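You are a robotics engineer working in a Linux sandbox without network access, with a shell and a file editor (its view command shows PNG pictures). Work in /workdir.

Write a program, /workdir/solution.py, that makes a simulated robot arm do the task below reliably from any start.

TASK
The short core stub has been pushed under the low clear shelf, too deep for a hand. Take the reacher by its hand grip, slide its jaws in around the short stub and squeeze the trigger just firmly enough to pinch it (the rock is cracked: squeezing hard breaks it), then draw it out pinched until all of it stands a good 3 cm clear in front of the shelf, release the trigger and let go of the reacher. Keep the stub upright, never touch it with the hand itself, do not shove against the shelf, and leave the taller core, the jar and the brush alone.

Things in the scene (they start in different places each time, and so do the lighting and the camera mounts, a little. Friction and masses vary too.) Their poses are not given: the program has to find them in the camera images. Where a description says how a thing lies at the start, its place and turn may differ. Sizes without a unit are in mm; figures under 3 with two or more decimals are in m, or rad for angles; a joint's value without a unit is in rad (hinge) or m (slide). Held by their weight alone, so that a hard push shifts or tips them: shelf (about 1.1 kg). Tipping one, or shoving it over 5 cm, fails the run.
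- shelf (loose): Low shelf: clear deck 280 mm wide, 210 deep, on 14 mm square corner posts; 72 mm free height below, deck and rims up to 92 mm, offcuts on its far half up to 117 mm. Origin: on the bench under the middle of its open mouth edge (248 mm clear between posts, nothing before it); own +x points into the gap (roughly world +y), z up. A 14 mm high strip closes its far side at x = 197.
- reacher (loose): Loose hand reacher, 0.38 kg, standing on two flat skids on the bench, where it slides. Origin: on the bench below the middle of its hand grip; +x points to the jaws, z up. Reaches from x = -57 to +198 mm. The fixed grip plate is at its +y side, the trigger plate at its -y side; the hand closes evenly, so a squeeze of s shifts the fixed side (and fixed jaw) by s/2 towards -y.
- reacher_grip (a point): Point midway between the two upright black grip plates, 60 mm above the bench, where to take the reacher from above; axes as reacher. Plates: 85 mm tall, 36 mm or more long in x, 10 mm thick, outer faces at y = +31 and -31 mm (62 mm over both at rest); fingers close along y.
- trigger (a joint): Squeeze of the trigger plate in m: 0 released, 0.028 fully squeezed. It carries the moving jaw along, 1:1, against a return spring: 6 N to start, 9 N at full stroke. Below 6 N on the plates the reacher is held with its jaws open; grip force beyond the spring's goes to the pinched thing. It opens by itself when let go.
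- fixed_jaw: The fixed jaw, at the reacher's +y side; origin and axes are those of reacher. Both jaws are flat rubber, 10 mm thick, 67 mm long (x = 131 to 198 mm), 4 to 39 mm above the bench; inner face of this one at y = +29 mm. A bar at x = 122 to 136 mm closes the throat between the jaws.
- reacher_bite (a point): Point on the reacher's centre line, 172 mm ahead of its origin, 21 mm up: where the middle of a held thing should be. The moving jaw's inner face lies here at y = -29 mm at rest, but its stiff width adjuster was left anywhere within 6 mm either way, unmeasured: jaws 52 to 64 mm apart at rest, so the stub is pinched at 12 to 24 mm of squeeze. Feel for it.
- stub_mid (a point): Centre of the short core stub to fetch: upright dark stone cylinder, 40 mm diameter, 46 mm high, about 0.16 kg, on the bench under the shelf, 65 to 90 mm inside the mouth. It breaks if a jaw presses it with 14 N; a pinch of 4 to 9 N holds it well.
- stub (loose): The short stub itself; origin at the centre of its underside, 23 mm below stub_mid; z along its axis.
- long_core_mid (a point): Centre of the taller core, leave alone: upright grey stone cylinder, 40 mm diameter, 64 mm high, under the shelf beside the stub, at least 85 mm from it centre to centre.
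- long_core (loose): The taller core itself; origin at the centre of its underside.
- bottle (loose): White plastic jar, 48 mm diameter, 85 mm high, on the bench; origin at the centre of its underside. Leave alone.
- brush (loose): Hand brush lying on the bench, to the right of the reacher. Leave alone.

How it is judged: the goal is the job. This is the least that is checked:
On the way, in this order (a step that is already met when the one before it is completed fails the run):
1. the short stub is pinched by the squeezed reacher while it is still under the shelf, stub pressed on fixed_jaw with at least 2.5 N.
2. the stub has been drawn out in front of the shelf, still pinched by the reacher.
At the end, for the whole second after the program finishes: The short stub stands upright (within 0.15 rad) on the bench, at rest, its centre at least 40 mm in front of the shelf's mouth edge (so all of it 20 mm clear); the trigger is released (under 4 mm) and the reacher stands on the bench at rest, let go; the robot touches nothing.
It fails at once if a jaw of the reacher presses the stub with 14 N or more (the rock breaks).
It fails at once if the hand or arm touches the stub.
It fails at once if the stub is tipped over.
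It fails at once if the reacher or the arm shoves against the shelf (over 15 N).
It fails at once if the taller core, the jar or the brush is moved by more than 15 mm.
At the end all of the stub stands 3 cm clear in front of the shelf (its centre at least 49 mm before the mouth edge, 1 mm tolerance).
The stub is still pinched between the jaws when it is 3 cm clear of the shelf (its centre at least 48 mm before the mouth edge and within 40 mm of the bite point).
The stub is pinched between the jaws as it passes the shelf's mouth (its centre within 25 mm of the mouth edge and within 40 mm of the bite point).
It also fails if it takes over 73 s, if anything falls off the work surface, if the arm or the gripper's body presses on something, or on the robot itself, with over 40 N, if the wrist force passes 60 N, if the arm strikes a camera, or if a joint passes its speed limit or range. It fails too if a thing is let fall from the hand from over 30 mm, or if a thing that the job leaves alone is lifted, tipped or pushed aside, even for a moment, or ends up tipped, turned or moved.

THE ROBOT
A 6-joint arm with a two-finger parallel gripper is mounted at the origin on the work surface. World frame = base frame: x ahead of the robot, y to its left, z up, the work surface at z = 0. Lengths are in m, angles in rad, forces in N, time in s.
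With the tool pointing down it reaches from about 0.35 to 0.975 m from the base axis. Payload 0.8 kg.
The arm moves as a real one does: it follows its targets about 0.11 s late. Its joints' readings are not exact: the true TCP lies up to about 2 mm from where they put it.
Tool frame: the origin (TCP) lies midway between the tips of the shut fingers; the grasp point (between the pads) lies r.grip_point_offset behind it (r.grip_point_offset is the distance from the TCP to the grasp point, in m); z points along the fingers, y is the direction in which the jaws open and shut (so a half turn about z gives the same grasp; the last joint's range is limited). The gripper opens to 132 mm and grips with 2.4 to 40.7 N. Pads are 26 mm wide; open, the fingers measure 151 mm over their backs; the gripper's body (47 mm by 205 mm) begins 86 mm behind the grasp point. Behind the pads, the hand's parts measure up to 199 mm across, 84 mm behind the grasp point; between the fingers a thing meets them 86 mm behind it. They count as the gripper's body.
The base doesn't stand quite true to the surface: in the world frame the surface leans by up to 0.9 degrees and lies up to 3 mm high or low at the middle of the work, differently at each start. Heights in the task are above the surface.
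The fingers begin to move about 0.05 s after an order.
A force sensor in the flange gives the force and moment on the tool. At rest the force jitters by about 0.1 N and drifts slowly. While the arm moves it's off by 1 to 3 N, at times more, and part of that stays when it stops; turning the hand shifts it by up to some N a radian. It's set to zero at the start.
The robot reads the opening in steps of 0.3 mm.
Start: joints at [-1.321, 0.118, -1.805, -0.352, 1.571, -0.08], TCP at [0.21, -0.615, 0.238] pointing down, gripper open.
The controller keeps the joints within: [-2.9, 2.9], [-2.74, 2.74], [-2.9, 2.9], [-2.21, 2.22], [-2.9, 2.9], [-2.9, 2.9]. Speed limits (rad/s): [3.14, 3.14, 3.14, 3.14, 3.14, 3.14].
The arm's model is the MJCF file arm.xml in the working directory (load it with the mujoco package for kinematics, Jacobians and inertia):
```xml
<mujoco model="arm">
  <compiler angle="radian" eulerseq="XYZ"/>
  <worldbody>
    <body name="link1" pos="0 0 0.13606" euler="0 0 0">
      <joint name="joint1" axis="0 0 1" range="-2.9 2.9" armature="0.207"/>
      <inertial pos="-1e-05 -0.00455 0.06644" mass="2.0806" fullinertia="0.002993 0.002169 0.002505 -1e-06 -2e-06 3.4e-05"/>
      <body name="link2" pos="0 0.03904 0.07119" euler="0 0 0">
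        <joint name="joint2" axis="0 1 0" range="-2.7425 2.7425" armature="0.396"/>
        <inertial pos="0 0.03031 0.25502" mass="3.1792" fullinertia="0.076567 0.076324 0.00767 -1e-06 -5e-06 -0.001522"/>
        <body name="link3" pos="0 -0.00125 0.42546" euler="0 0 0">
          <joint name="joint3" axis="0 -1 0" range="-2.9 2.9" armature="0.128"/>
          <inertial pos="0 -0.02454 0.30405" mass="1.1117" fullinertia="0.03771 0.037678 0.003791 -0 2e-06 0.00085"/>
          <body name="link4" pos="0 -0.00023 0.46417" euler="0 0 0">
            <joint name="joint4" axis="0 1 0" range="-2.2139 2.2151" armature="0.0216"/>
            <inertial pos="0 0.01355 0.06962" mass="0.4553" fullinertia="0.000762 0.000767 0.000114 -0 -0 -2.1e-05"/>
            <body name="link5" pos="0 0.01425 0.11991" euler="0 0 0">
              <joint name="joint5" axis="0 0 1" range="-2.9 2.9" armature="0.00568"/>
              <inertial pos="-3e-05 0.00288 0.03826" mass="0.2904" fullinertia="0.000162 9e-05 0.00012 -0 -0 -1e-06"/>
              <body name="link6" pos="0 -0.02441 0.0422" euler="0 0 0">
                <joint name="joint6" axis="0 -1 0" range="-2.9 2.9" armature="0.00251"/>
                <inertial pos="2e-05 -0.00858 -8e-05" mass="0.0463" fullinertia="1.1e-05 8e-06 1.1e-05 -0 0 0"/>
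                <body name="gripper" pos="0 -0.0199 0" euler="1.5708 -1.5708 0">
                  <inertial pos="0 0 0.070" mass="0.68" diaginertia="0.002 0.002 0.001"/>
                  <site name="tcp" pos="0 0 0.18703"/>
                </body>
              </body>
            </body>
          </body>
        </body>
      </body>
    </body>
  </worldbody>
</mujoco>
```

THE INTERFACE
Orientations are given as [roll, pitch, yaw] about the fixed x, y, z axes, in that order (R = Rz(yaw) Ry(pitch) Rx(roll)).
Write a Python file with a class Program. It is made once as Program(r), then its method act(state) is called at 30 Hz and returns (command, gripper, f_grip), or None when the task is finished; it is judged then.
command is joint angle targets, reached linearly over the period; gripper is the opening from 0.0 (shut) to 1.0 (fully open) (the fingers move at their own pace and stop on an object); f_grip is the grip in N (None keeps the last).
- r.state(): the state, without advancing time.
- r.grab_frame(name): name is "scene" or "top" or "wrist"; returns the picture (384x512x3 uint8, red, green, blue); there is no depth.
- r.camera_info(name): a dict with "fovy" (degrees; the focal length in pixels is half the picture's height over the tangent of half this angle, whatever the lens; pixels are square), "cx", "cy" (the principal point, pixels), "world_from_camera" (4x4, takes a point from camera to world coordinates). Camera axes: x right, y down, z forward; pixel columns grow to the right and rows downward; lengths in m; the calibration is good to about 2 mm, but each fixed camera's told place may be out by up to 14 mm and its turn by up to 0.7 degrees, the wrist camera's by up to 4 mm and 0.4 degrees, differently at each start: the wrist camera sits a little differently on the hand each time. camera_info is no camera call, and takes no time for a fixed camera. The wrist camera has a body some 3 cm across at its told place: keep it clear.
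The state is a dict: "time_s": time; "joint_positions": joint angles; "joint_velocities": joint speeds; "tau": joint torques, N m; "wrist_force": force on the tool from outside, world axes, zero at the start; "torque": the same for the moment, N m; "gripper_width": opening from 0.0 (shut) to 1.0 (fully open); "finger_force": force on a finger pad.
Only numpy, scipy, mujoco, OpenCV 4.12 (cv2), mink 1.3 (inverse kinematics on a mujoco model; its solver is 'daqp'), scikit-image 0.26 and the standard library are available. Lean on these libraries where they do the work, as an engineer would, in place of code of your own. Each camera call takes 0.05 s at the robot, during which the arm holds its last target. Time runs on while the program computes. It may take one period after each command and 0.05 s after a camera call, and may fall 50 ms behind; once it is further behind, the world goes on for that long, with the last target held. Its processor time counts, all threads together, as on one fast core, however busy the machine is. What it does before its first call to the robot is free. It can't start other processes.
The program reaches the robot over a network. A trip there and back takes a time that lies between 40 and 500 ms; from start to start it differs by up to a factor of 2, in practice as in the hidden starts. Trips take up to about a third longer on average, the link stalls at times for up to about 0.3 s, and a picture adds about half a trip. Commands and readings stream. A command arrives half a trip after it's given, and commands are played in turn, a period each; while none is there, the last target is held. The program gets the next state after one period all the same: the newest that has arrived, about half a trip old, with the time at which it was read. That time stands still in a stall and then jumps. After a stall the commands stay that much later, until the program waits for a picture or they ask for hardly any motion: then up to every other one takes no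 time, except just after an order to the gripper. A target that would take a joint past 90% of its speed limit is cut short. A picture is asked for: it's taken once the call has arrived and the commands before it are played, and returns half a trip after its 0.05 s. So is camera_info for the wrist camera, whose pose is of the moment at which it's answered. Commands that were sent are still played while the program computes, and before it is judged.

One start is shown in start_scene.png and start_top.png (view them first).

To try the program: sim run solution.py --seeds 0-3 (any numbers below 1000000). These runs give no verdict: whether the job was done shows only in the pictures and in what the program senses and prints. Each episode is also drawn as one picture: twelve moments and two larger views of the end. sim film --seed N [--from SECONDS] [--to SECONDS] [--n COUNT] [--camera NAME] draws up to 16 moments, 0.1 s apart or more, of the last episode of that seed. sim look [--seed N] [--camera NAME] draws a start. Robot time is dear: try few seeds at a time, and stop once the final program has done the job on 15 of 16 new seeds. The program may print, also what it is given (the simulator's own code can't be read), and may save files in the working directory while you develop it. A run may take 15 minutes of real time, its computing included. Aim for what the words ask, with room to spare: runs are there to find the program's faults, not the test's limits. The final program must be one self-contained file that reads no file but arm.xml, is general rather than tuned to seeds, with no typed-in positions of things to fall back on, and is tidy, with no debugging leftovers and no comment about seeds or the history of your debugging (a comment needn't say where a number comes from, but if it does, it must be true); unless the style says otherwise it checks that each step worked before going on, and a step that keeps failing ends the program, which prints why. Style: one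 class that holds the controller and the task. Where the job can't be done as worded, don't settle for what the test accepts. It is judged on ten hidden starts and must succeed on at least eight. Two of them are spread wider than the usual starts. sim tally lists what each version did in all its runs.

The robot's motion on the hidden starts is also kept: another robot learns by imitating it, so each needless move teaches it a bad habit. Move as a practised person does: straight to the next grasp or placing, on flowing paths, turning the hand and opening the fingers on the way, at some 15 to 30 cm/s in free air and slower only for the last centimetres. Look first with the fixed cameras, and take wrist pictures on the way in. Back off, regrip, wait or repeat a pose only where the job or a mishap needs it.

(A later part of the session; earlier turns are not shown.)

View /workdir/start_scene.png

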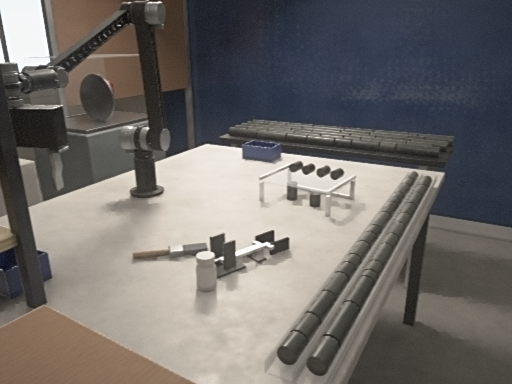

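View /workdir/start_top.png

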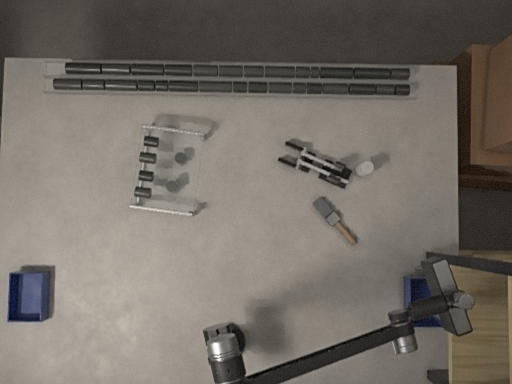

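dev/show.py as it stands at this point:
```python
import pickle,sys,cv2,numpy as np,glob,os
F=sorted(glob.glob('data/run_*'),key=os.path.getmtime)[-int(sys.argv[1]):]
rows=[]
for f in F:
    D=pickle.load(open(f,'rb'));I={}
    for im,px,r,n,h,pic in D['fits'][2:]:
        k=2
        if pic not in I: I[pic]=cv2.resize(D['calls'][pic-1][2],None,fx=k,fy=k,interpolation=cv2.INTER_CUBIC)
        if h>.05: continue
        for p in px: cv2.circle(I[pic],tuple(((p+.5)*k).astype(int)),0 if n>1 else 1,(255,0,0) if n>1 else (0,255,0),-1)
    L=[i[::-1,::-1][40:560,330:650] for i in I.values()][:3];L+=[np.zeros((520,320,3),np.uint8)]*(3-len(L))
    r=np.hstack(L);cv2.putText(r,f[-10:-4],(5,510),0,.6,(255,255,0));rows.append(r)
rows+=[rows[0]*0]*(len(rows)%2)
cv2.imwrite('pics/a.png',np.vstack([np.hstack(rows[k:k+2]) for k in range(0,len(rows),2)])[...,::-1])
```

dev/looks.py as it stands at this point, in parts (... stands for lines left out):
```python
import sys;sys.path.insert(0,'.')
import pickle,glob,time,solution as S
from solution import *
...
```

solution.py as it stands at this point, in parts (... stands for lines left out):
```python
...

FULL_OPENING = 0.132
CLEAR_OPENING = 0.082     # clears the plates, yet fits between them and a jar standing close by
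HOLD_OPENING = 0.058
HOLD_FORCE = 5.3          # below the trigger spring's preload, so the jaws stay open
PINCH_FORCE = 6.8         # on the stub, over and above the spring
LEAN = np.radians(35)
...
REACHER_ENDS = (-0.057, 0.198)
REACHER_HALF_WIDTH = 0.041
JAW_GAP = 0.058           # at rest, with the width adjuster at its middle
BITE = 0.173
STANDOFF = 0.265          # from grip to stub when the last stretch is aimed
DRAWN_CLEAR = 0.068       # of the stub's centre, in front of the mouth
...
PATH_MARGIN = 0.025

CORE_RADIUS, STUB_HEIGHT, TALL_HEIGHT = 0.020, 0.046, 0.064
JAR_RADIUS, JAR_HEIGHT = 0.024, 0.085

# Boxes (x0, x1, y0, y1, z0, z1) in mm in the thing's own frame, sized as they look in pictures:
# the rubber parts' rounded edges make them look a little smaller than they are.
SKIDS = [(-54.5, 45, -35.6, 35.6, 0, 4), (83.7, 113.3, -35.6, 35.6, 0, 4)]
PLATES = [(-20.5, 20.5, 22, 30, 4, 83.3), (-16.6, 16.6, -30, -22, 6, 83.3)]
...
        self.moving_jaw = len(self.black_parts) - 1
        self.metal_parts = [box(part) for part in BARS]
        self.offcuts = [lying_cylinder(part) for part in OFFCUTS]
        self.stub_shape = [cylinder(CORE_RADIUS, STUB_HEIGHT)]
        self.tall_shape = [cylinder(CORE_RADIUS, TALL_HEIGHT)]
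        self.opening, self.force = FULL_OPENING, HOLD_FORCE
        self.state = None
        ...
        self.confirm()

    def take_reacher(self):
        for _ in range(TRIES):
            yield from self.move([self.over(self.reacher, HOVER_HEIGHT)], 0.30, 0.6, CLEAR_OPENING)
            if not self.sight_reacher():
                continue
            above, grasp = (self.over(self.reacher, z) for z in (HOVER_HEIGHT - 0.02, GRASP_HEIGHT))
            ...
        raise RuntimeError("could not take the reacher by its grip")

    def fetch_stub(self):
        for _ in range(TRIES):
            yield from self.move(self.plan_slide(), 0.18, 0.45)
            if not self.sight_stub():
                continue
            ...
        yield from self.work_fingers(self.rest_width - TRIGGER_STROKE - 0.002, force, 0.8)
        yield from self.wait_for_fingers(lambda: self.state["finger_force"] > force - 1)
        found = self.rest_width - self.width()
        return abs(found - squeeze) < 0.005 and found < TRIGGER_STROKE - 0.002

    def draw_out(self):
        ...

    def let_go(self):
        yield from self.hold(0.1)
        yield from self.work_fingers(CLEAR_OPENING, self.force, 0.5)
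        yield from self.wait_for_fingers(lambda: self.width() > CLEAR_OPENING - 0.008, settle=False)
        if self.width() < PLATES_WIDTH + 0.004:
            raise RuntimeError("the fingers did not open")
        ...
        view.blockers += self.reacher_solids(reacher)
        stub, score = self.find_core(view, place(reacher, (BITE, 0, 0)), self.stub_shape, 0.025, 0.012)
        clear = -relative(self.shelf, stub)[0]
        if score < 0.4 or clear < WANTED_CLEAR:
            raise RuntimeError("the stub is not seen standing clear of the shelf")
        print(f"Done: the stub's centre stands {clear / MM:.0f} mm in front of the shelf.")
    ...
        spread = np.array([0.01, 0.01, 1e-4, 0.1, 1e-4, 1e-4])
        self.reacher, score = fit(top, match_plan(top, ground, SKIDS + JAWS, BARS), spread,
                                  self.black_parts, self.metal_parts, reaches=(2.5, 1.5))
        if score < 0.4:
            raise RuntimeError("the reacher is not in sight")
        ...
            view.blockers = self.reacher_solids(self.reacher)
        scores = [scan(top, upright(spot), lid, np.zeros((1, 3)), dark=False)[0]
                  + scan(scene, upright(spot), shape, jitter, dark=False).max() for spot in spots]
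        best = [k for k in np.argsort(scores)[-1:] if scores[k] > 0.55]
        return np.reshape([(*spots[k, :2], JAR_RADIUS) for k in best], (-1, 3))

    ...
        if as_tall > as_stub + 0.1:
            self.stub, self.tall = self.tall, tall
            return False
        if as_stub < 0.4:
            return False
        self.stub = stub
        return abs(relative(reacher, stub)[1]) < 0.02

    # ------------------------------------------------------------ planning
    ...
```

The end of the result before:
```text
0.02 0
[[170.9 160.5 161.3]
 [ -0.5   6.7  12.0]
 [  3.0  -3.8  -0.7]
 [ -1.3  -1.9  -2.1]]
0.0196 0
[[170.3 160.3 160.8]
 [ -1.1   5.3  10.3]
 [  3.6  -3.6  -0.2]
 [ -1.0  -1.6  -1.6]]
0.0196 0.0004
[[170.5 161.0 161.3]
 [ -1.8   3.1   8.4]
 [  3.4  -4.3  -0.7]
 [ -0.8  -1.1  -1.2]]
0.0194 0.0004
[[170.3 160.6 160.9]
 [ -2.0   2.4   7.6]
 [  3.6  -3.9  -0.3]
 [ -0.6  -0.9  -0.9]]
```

```bash
cd /workdir; (for s in $(seq 25 60); do for c in top scene; do p=$(sim look --seed $s --camera $c | cut -d' ' -f2); mv $p looks/${c}_$s.png; done; done); OMP_NUM_THREADS=1 python dev/looks.py 25 60; python - <<'E'
import pickle,glob,cv2,numpy as np
d=pickle.load(open(glob.glob('data/probe*')[0],'rb'))
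def back(ci,uv,z):
    f=192/np.tan(np.radians(ci['fovy'])/2);T=ci['world_from_camera']
    v=T[:3,:3]@[(uv[0]-ci['cx'])/f,(uv[1]-ci['cy'])/f,1];return T[:3,3]+v*(z-T[2,3])/v[2]
print(back(d['wrist'][1],(238,97),0),back(d['wrist'][1],(232,60),0),d['wrist'][1]['world_from_camera'][:3,3])
cv2.imwrite('pics/c.png',np.hstack([cv2.resize(d['top'][0][220:384,380:512,::-1],None,fx=5,fy=5),cv2.resize(d['scene'][0][0:328,0:132,::-1],None,fx=2.5,fy=2.5),cv2.resize(d['wrist'][0][0:205,100:300,::-1],None,fx=4,fy=4)]))
E
```

View /workdir/pics/a.png

View /workdir/pics/b.png

View /workdir/pics/c.png

```text
25 [0.748 0.767] t 0.45 0.02 [ 0.076 -0.051] [0.067 0.045] dyaw 0.4 165
26 [0.772 0.772] t 0.37 0.02 [0.091 0.042] [ 0.091 -0.057] dyaw -0.4 436
27 [0.89  0.748] t 0.33 0.04 [ 0.079 -0.045] [0.091 0.051] dyaw 2.0 225
28 [0.855 0.796] t 0.33 0.03 [ 0.085 -0.048] [0.07  0.045] dyaw -3.7 185
29 [0.892 0.857] t 0.38 0.05 [ 0.073 -0.051] [0.07  0.042] dyaw 3.7 277
30 [0.9   0.801] t 0.36 0.03 [0.085 0.051] [ 0.082 -0.048] dyaw 3.5 237
31 [0.879 0.775] t 0.40 0.06 [ 0.097 -0.057] [0.085 0.039] dyaw -6.1 371
32 [0.881 0.807] t 0.34 0.04 [0.082 0.051] [ 0.088 -0.051] dyaw 12.0 426
33 [0.759 0.791] t 0.33 0.04 [ 0.079 -0.051] [0.082 0.045] dyaw -3.8 323
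34 [0.799 0.764] t 0.37 0.02 [0.079 0.048] [ 0.085 -0.045] dyaw 2.9 157
35 [0.857 0.78 ] t 0.38 0.05 [0.067 0.039] [ 0.088 -0.045] dyaw -2.5 401
36 [0.847 0.766] t 0.52 0.06 [ 0.079 -0.054] [0.085 0.048] dyaw 0.8 212
37 [0.869 0.836] t 0.33 0.05 [ 0.076 -0.054] [0.073 0.048] dyaw -4.5 479
38 [0.835 0.807] t 0.44 0.03 [0.091 0.042] [ 0.085 -0.051] dyaw 6.3 227
39 [0.745 0.76 ] t 0.37 0.03 [0.082 0.051] [ 0.091 -0.048] dyaw -0.7 231
40 [0.83  0.798] t 0.32 0.04 [0.082 0.051] [ 0.082 -0.048] dyaw 1.4 551
41 [0.724 0.84 ] t 0.33 0.04 [0.088 0.045] [ 0.079 -0.048] dyaw -2.2 95
42 [0.818 0.768] t 0.34 0.03 [ 0.079 -0.051] [0.07  0.051] dyaw -1.5 111
43 [0.817 0.815] t 0.40 0.03 [ 0.082 -0.054] [0.079 0.042] dyaw -8.0 417
44 [0.845 0.809] t 0.30 0.03 [ 0.085 -0.045] [0.07  0.057] dyaw -1.1 252
45 [0.844 0.805] t 0.33 0.10 [0.079 0.051] [ 0.079 -0.048] dyaw 1.8 326
46 [0.824 0.716] t 0.37 0.09 [ 0.082 -0.045] [0.088 0.045] dyaw -14.7 372
47 [0.899 0.852] t 0.34 0.05 [ 0.082 -0.054] [0.088 0.048] dyaw -1.3 236
48 [0.889 0.83 ] t 0.32 0.04 [0.085 0.051] [ 0.091 -0.054] dyaw -1.2 282
49 [0.843 0.777] t 0.32 0.03 [ 0.085 -0.054] [0.082 0.042] dyaw -3.6 220
50 [0.84  0.849] t 0.58 0.04 [ 0.082 -0.054] [0.073 0.051] dyaw -6.0 166
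51 [0.852 0.785] t 0.41 0.05 [0.088 0.042] [ 0.082 -0.054] dyaw -1.2 474
52 [0.891 0.823] t 0.51 0.04 [ 0.079 -0.042] [0.079 0.054] dyaw -2.0 150
53 [0.87  0.804] t 0.50 0.06 [0.07  0.051] [ 0.094 -0.045] dyaw 2.1 339
54 [0.784 0.66 ] t 0.50 0.04 [0.07  0.045] [ 0.094 -0.045] dyaw 1.8 267
55 [0.859 0.789] t 0.48 0.06 [0.079 0.051] [ 0.076 -0.051] dyaw -2.3 384
56 [0.869 0.811] t 0.33 0.06 [ 0.088 -0.054] [0.082 0.045] dyaw -6.3 415
57 [0.879 0.793] t 0.35 0.03 [0.076 0.048] [ 0.076 -0.048] dyaw 2.8 447
58 [0.726 0.755] t 0.43 0.03 [0.088 0.042] [ 0.085 -0.048] dyaw 1.1 265
59 [0.836 0.789] t 0.32 0.03 [0.073 0.042] [ 0.076 -0.045] dyaw -6.4 128
60 [0.866 0.763] t 0.32 0.08 [ 0.082 -0.054] [0.088 0.048] dyaw -4.0 177
[ 0.28238164 -0.68815891  0.        ] [ 0.30396392 -0.72926267  0.        ] [ 0.25848206 -0.68915826  0.39563473]
```

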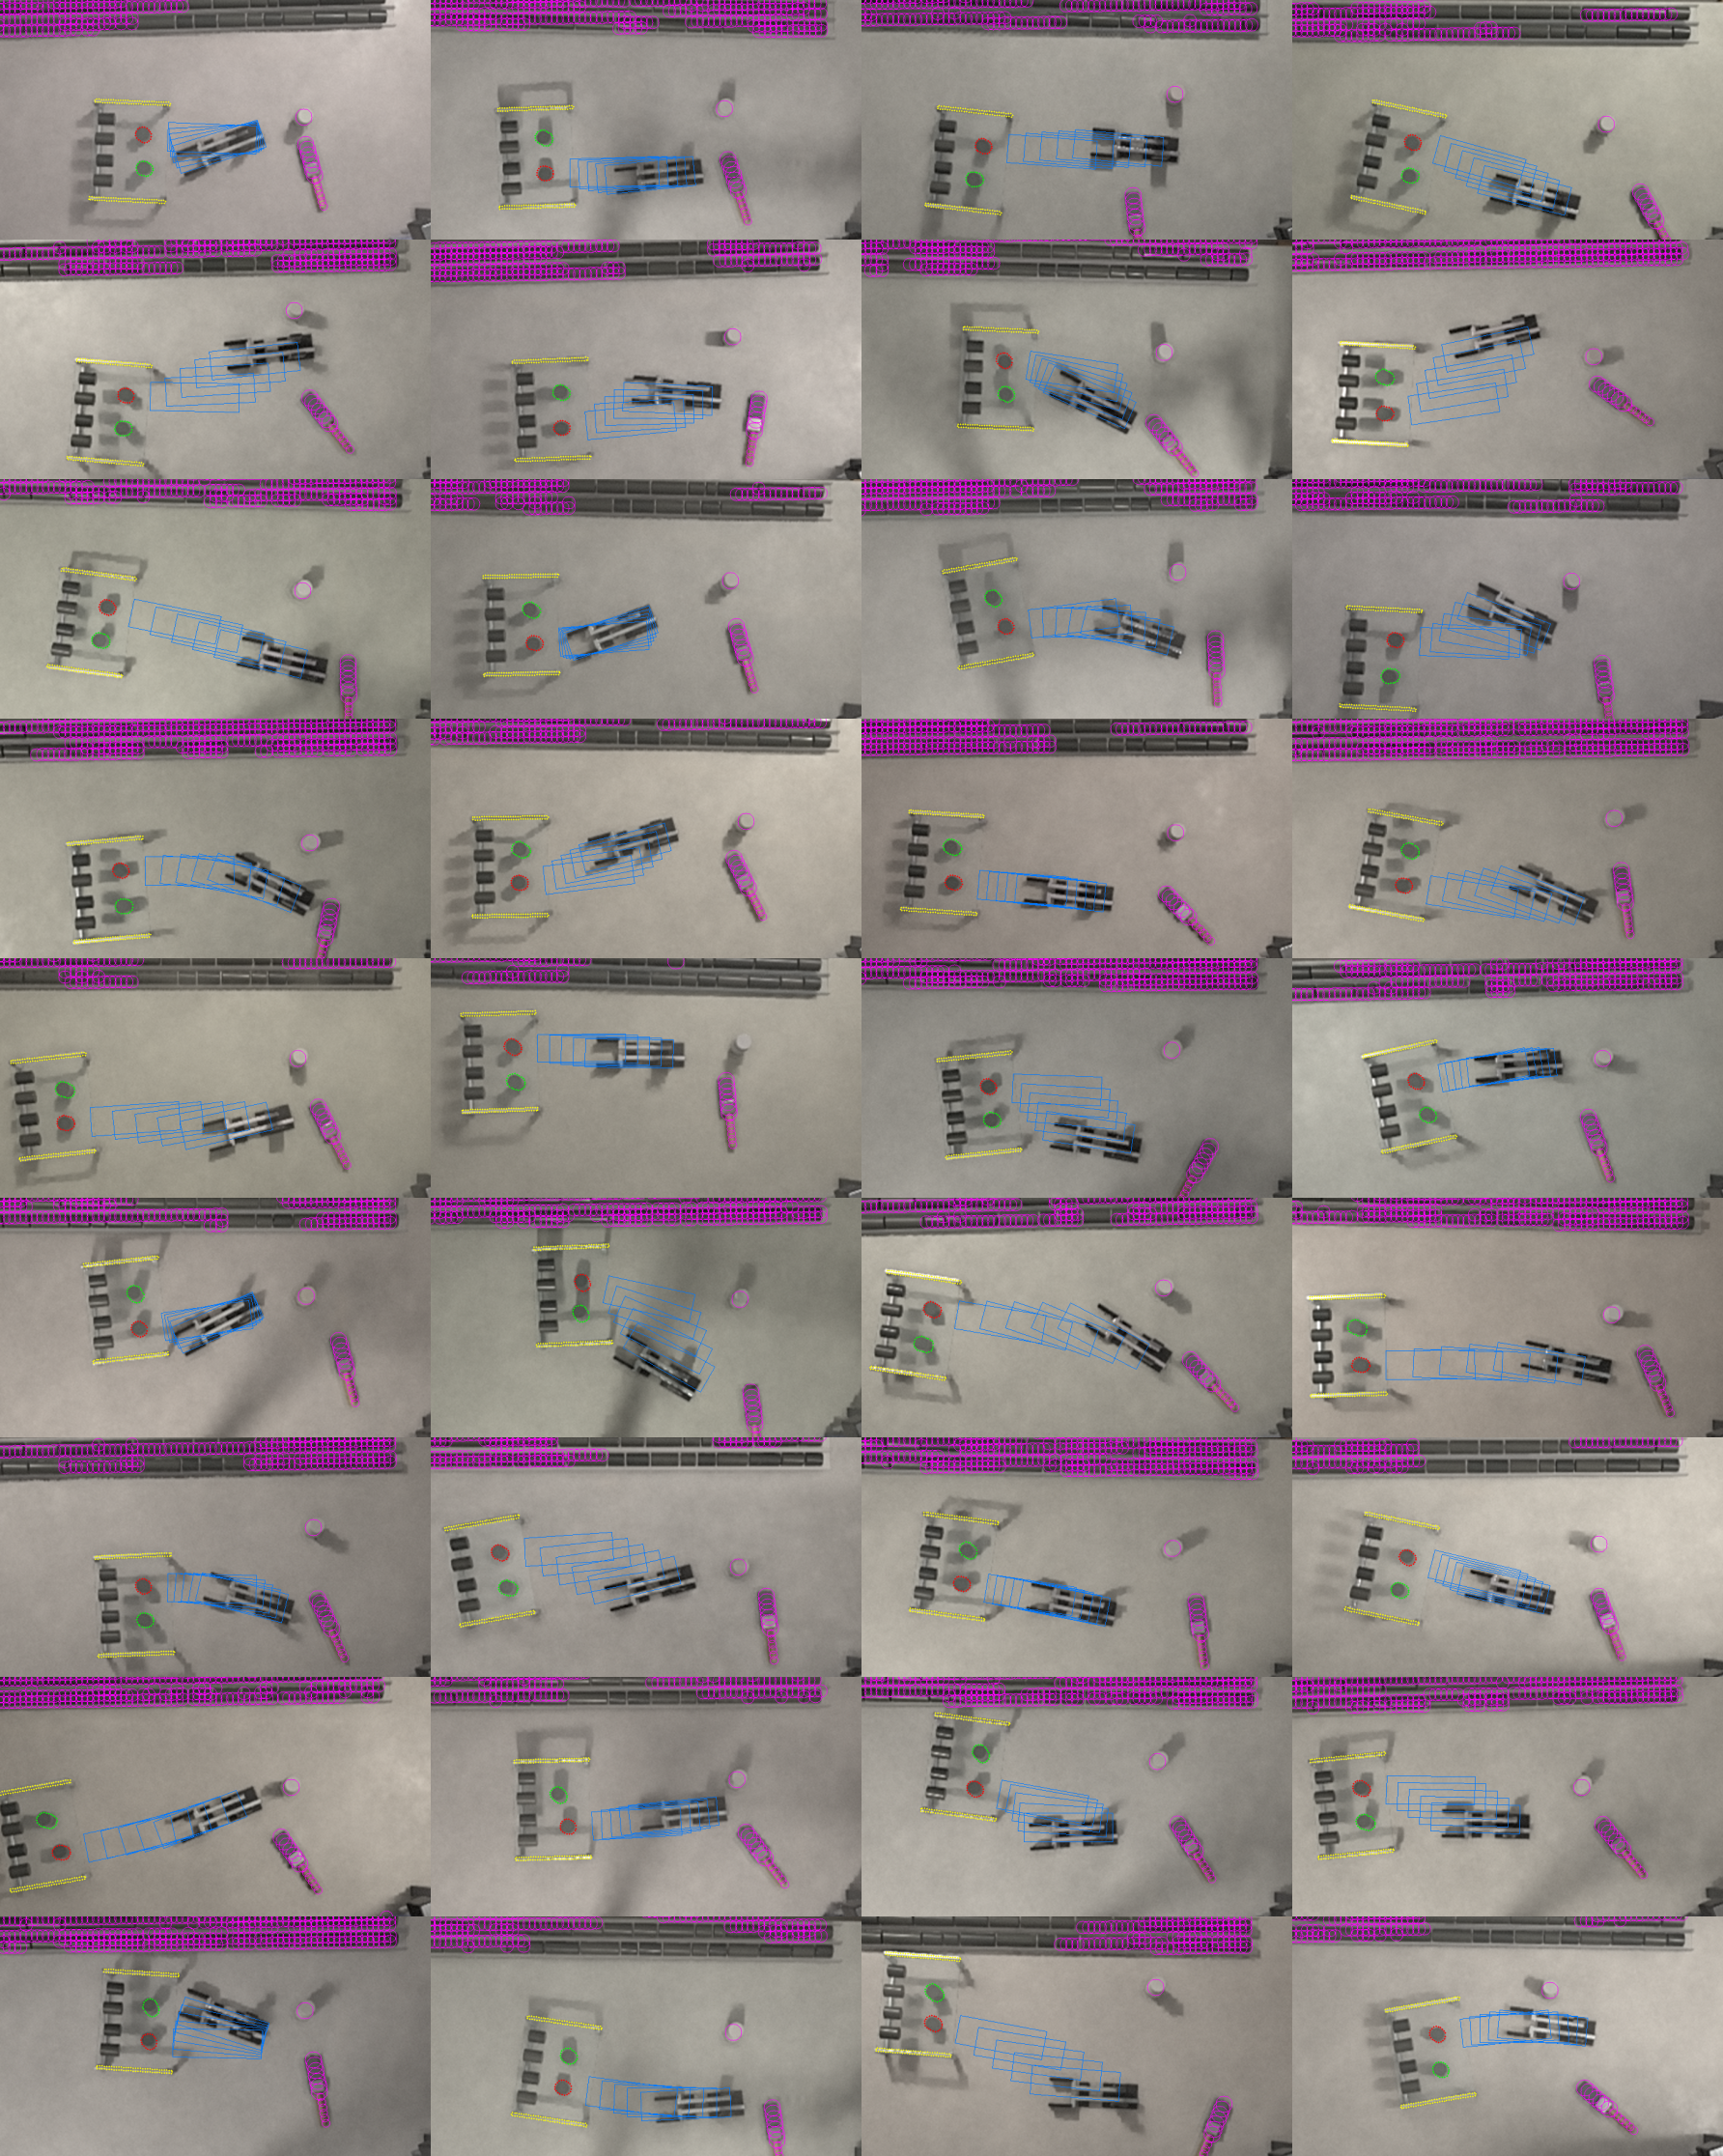

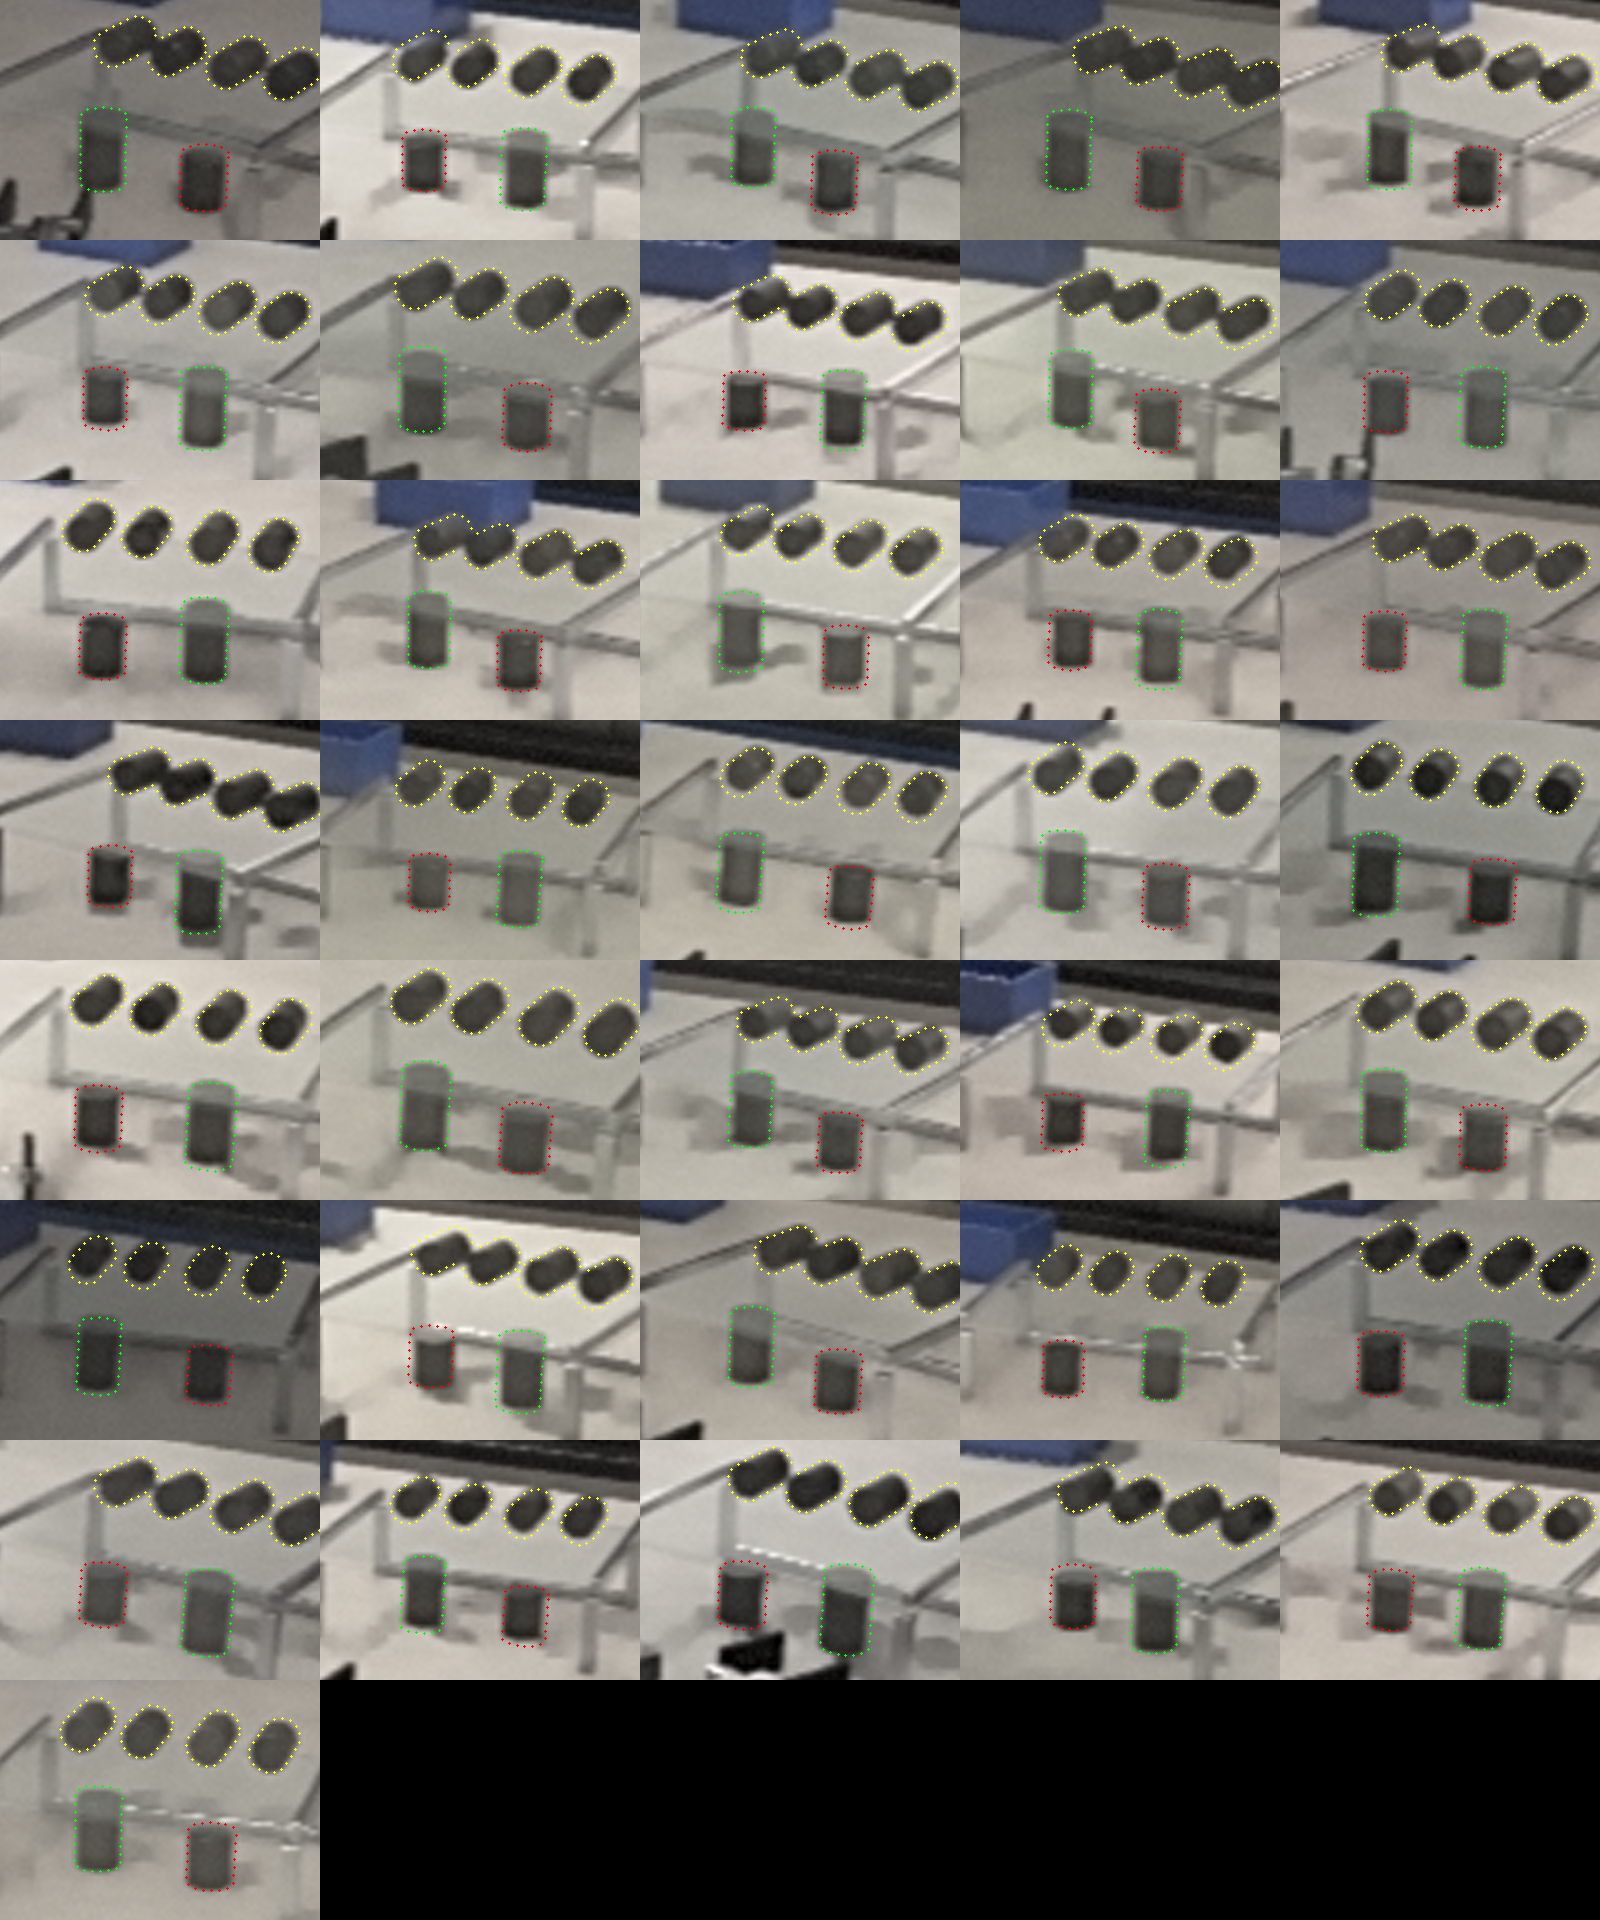

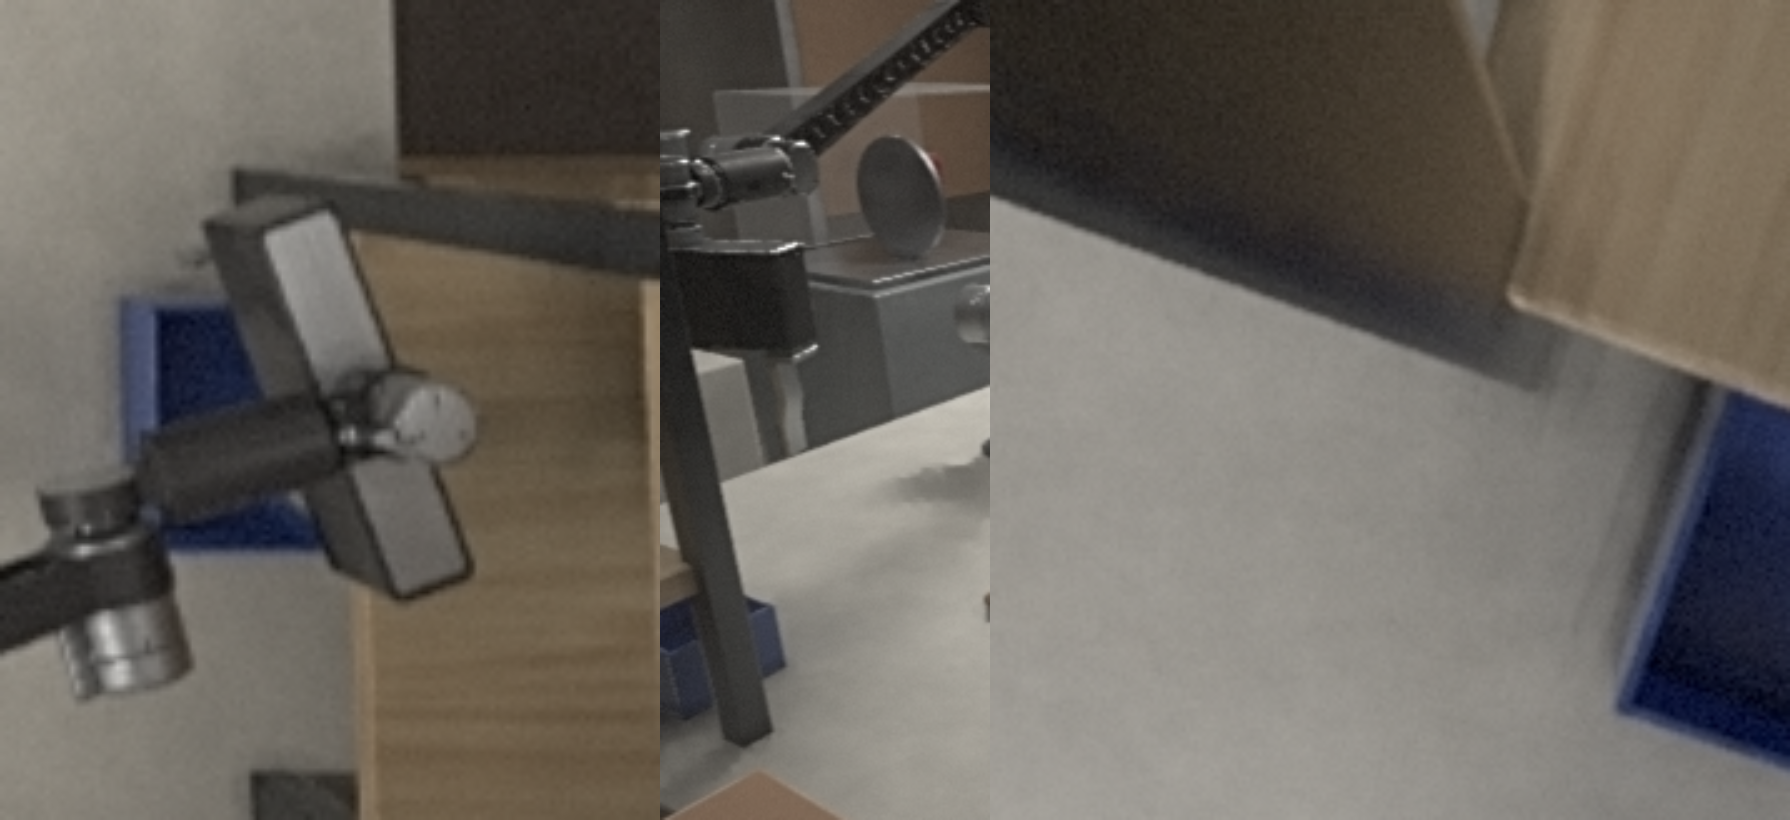

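```bash
cd /workdir; python - <<'E'
s=open('solution.py').read()
def rep(a,b):
    global s
    assert a in s,a
    s=s.replace(a,b)
rep('''        for _ in range(TRIES):
            yield from self.move([self.over(self.reacher, HOVER_HEIGHT)], 0.30, 0.6, CLEAR_OPENING)
''','''        # A post stands close beside the wrist camera at the start: the hand sets off away from it.
        departure = [self.hand + (0, 0.16, 0, 0, 0)]
        for _ in range(TRIES):
            yield from self.move([*departure, self.over(self.reacher, HOVER_HEIGHT)], 0.29, 0.6, CLEAR_OPENING)
            departure = []
''')
rep('''        self.stub = stub
''','''        # Distance is the weak axis of this grazing view, so the earlier estimate has a say in it.
        heading = direction(reacher[3])
        self.stub = stub + heading * np.clip((self.stub - stub) @ heading / 2, -0.006, 0.006)
''')
rep("self.stub_shape = [cylinder(CORE_RADIUS, STUB_HEIGHT)]\n        self.tall_shape = [cylinder(CORE_RADIUS, TALL_HEIGHT)]",
"self.stub_shape, self.tall_shape = (\n            [cylinder(CORE_RADIUS - BLUR_INSET, height - 2 * BLUR_INSET) + (0, 0, BLUR_INSET)]\n            for height in (STUB_HEIGHT, TALL_HEIGHT))")
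rep("JAR_RADIUS, JAR_HEIGHT = 0.024, 0.085\n","JAR_RADIUS, JAR_HEIGHT = 0.024, 0.085\nBLUR_INSET = 0.0004       # by which a dark core looks smaller than it is\nGOOD_MATCH = 0.5          # least agreement of an outline with the picture's edges\n")
s=s.replace("score < 0.4","score < GOOD_MATCH").replace("as_stub < 0.4","as_stub < GOOD_MATCH")
rep("return abs(found - squeeze) < 0.005 and found < TRIGGER_STROKE - 0.002","return 0.009 < found < min(squeeze + 0.006, TRIGGER_STROKE - 0.002)")
rep("HOLD_OPENING = 0.058\n","RELEASE_OPENING = 0.090\nHOLD_OPENING = 0.058\n")
rep('''self.work_fingers(CLEAR_OPENING, self.force, 0.5)
        yield from self.wait_for_fingers(lambda: self.width() > CLEAR_OPENING - 0.008, settle=False)''','''self.work_fingers(RELEASE_OPENING, self.force, 0.55)
        yield from self.wait_for_fingers(lambda: self.width() > PLATES_WIDTH + 0.008, settle=False)''')
rep("BITE = 0.173","BITE = 0.174")
open('solution.py','w').write(s)
E
sed 's/^        best = \[k for/        print(np.round(scores,2),spots[:,:2]);best = [k for/' solution.py > /tmp/solution.py; sed "s#sys.path.insert(0,'.')#sys.path.insert(0,'/tmp')#" dev/looks.py > /tmp/l.py; python /tmp/l.py 42 42
python dev/mk.py; sim run dev/inst.py --seeds 46,45,32,53,60,10; python dev/show.py 6
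```

View /workdir/pics/a.png

```text
[0.78 0.72 0.71 0.77 0.75 0.79 0.81 0.77] [[ 0.942 -0.256]
 [ 0.886 -0.344]
 [ 0.882 -0.428]
 [ 0.938 -0.34 ]
 [ 0.934 -0.452]
 [ 0.698 -0.388]
 [ 0.942 -0.208]
 [ 0.95  -0.108]]
42 [0.818 0.768] t 0.34 0.03 [ 0.079 -0.051] [0.07  0.051] dyaw -1.5 111
seed 46: ran (13.75 s, 0.42 s of it while the program computed)
  peaks (forces smoothed over 0.04 s; joint_speed as a share of its limit): {'wrist_N': 6.07, 'joint_speed': 0.26}
  printed:
    survey R [ 0.401  -0.2077  1.0179] S [ 0.6447 -0.0156  1.6003] stub [ 0.082 -0.048] jar [ 0.634 -0.38   0.024]
     3.34 hover True [-0.0048  0.005  -0.0013  0.0042  0.0052 -0.0083] adj -0.0047 sc 0.89
     6.78 stage True in hand [ 0.0002  0.0027  0.      0.0129  0.0147 -0.003 ] stub rel [ 0.2623 -0.0049  0.0004] moved [ 0.0011 -0.     -0.0034] [0.854  0.8284 0.6922]
     9.03 pinch True squeeze 0.0235 exp 0.0227 ff 14.8
    Done: the stub's centre stands 70 mm in front of the shelf.
    12.34 final stub in reacher [ 0.1757 -0.0022 -0.0006] sc 0.88 0.94 reacher [-0.0022 -0.0012  0.0019 -0.0005  0.0141 -0.0018]
    data/run_217618976.pkl
seed 45: ran (13.17 s, 0.43 s of it while the program computed)
  peaks (forces smoothed over 0.04 s; joint_speed as a share of its limit): {'wrist_N': 8.27, 'joint_speed': 0.27}
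  printed:
    survey R [ 0.628  -0.1852  2.0663] S [0.6383 0.0324 1.6878] stub [0.079 0.051] jar [ 0.67  -0.368  0.024]
     3.73 hover True [-0.0165  0.0149  0.002  -0.0135  0.001   0.0064] adj 0.0043 sc 0.83
     6.15 stage True in hand [-0.0019  0.0017 -0.0004  0.0071 -0.0009  0.0132] stub rel [ 0.2749  0.001  -0.001 ] moved [ 0.0003  0.0034 -0.0011] [0.8762 0.9175 0.7167]
     8.51 pinch True squeeze 0.0141 exp 0.0137 ff 14.3
    Done: the stub's centre stands 65 mm in front of the shelf.
    11.78 final stub in reacher [ 0.1775  0.0006 -0.0004] sc 0.83 0.94 reacher [-0.0041  0.0021  0.0002  0.0024 -0.0027  0.0078]
    data/run_217618697.pkl
seed 32: ran (14.73 s, 0.47 s of it while the program computed)
  peaks (forces smoothed over 0.04 s; joint_speed as a share of its limit): {'wrist_N': 5.32, 'joint_speed': 0.18}
  printed:
    survey R [ 0.6666 -0.1263  1.7718] S [0.4794 0.1769 1.4909] stub [0.082 0.054] jar [ 0.582 -0.332  0.024]
     4.18 hover True [ 0.0034 -0.0261  0.0031 -0.0052 -0.0008 -0.0026] adj -0.0043 sc 0.90
     7.67 stage True in hand [-0.0008  0.0025 -0.0006 -0.0014  0.0024  0.0007] stub rel [ 0.2625 -0.0037 -0.0007] moved [ 0.0019  0.0012 -0.002 ] [0.8856 0.8908 0.6165]
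     9.93 pinch True squeeze 0.0230 exp 0.0223 ff 14.3
    Done: the stub's centre stands 74 mm in front of the shelf.
    13.32 final stub in reacher [ 0.17   -0.0025 -0.0005] sc 0.86 0.94 reacher [-0.0019 -0.0008  0.0014 -0.0079  0.005   0.003 ]
    data/run_217621313.pkl
seed 53: ran (14.47 s, 0.42 s of it while the program computed)
  peaks (forces smoothed over 0.04 s; joint_speed as a share of its limit): {'wrist_N': 9.15, 'joint_speed': 0.21}
  printed:
    survey R [ 0.5577 -0.2136  1.9564] S [0.4915 0.235  1.7249] stub [0.07  0.051] jar [ 0.606 -0.356  0.024]
     3.77 hover True [ 0.0025  0.0113  0.0003 -0.0271  0.0017  0.0107] adj 0.0027 sc 0.87
     7.29 stage True in hand [-0.0013  0.0007 -0.0001  0.0043  0.0079  0.0154] stub rel [ 0.2704 -0.0064 -0.0001] moved [ 0.005   0.0035 -0.0024] [0.9078 0.894  0.814 ]
     9.68 pinch True squeeze 0.0162 exp 0.0153 ff 13.6
    Done: the stub's centre stands 69 mm in front of the shelf.
    13.06 final stub in reacher [ 0.174   0.0004 -0.0005] sc 0.88 0.95 reacher [-0.0005  0.0026  0.002  -0.0007  0.0047  0.0156]
    data/run_217620156.pkl
seed 60: ran (13.55 s, 0.28 s of it while the program computed)
  peaks (forces smoothed over 0.04 s; joint_speed as a share of its limit): {'wrist_N': 12.63, 'joint_speed': 0.31}
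  printed:
    survey R [ 0.623  -0.3163  1.4413] S [ 0.5692 -0.0063  1.7725] stub [ 0.079 -0.051] jar [ 0.734 -0.236  0.024]
     3.40 hover True [-0.0189  0.002  -0.0029  0.0017 -0.0007  0.0007] adj -0.0037 sc 0.92
     6.26 stage True in hand [-0.0035  0.0008  0.0012  0.0004  0.0023  0.0031] stub rel [ 0.2731  0.0026 -0.0002] moved [-0.0005  0.0014  0.0004] [0.8819 0.9387 0.9461]
     8.57 pinch True squeeze 0.0221 exp 0.0217 ff 15.2
    12.12 final stub in reacher [ 0.1886 -0.0061 -0.0006] sc 0.92 0.96 reacher [-0.0074  0.0087  0.0026 -0.0323  0.0022  0.0051]
    Stopped: the stub is not seen standing clear of the shelf
    data/run_217637443.pkl
seed 10: ran (13.47 s, 0.46 s of it while the program computed)
  peaks (forces smoothed over 0.04 s; joint_speed as a share of its limit): {'wrist_N': 5.58, 'joint_speed': 0.26}
  printed:
    survey R [ 0.4599 -0.2646  1.0118] S [0.6362 0.0302 1.4163] stub [ 0.082 -0.045] jar [ 0.594 -0.316  0.024]
     3.38 hover True [ 0.0085 -0.0043 -0.0011 -0.003  -0.0013  0.0117] adj 0.0029 sc 0.86
     6.47 stage True in hand [ 0.001   0.0007  0.0002  0.0074 -0.0042  0.0128] stub rel [ 0.2664  0.0014 -0.0015] moved [-0.0033  0.004  -0.0002] [0.8757 0.9172 0.7587]
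     8.78 pinch True squeeze 0.0159 exp 0.0151 ff 14.4
    Done: the stub's centre stands 80 mm in front of the shelf.
    12.07 final stub in reacher [ 0.166   0.0033 -0.0007] sc 0.77 0.90 reacher [-0.004  -0.0066  0.0009 -0.0132 -0.      0.0144]
    data/run_217637684.pkl
seed 10 drawn, picture: /workdir/pics/film_12_10.png
seed 32 drawn, picture: /workdir/pics/film_12_32.png
seed 45 drawn, picture: /workdir/pics/film_12_45.png
seed 46 drawn, picture: /workdir/pics/film_12_46.png
seed 53 drawn, picture: /workdir/pics/film_12_53.png
seed 60 drawn, picture: /workdir/pics/film_12_60.png
6 run
```

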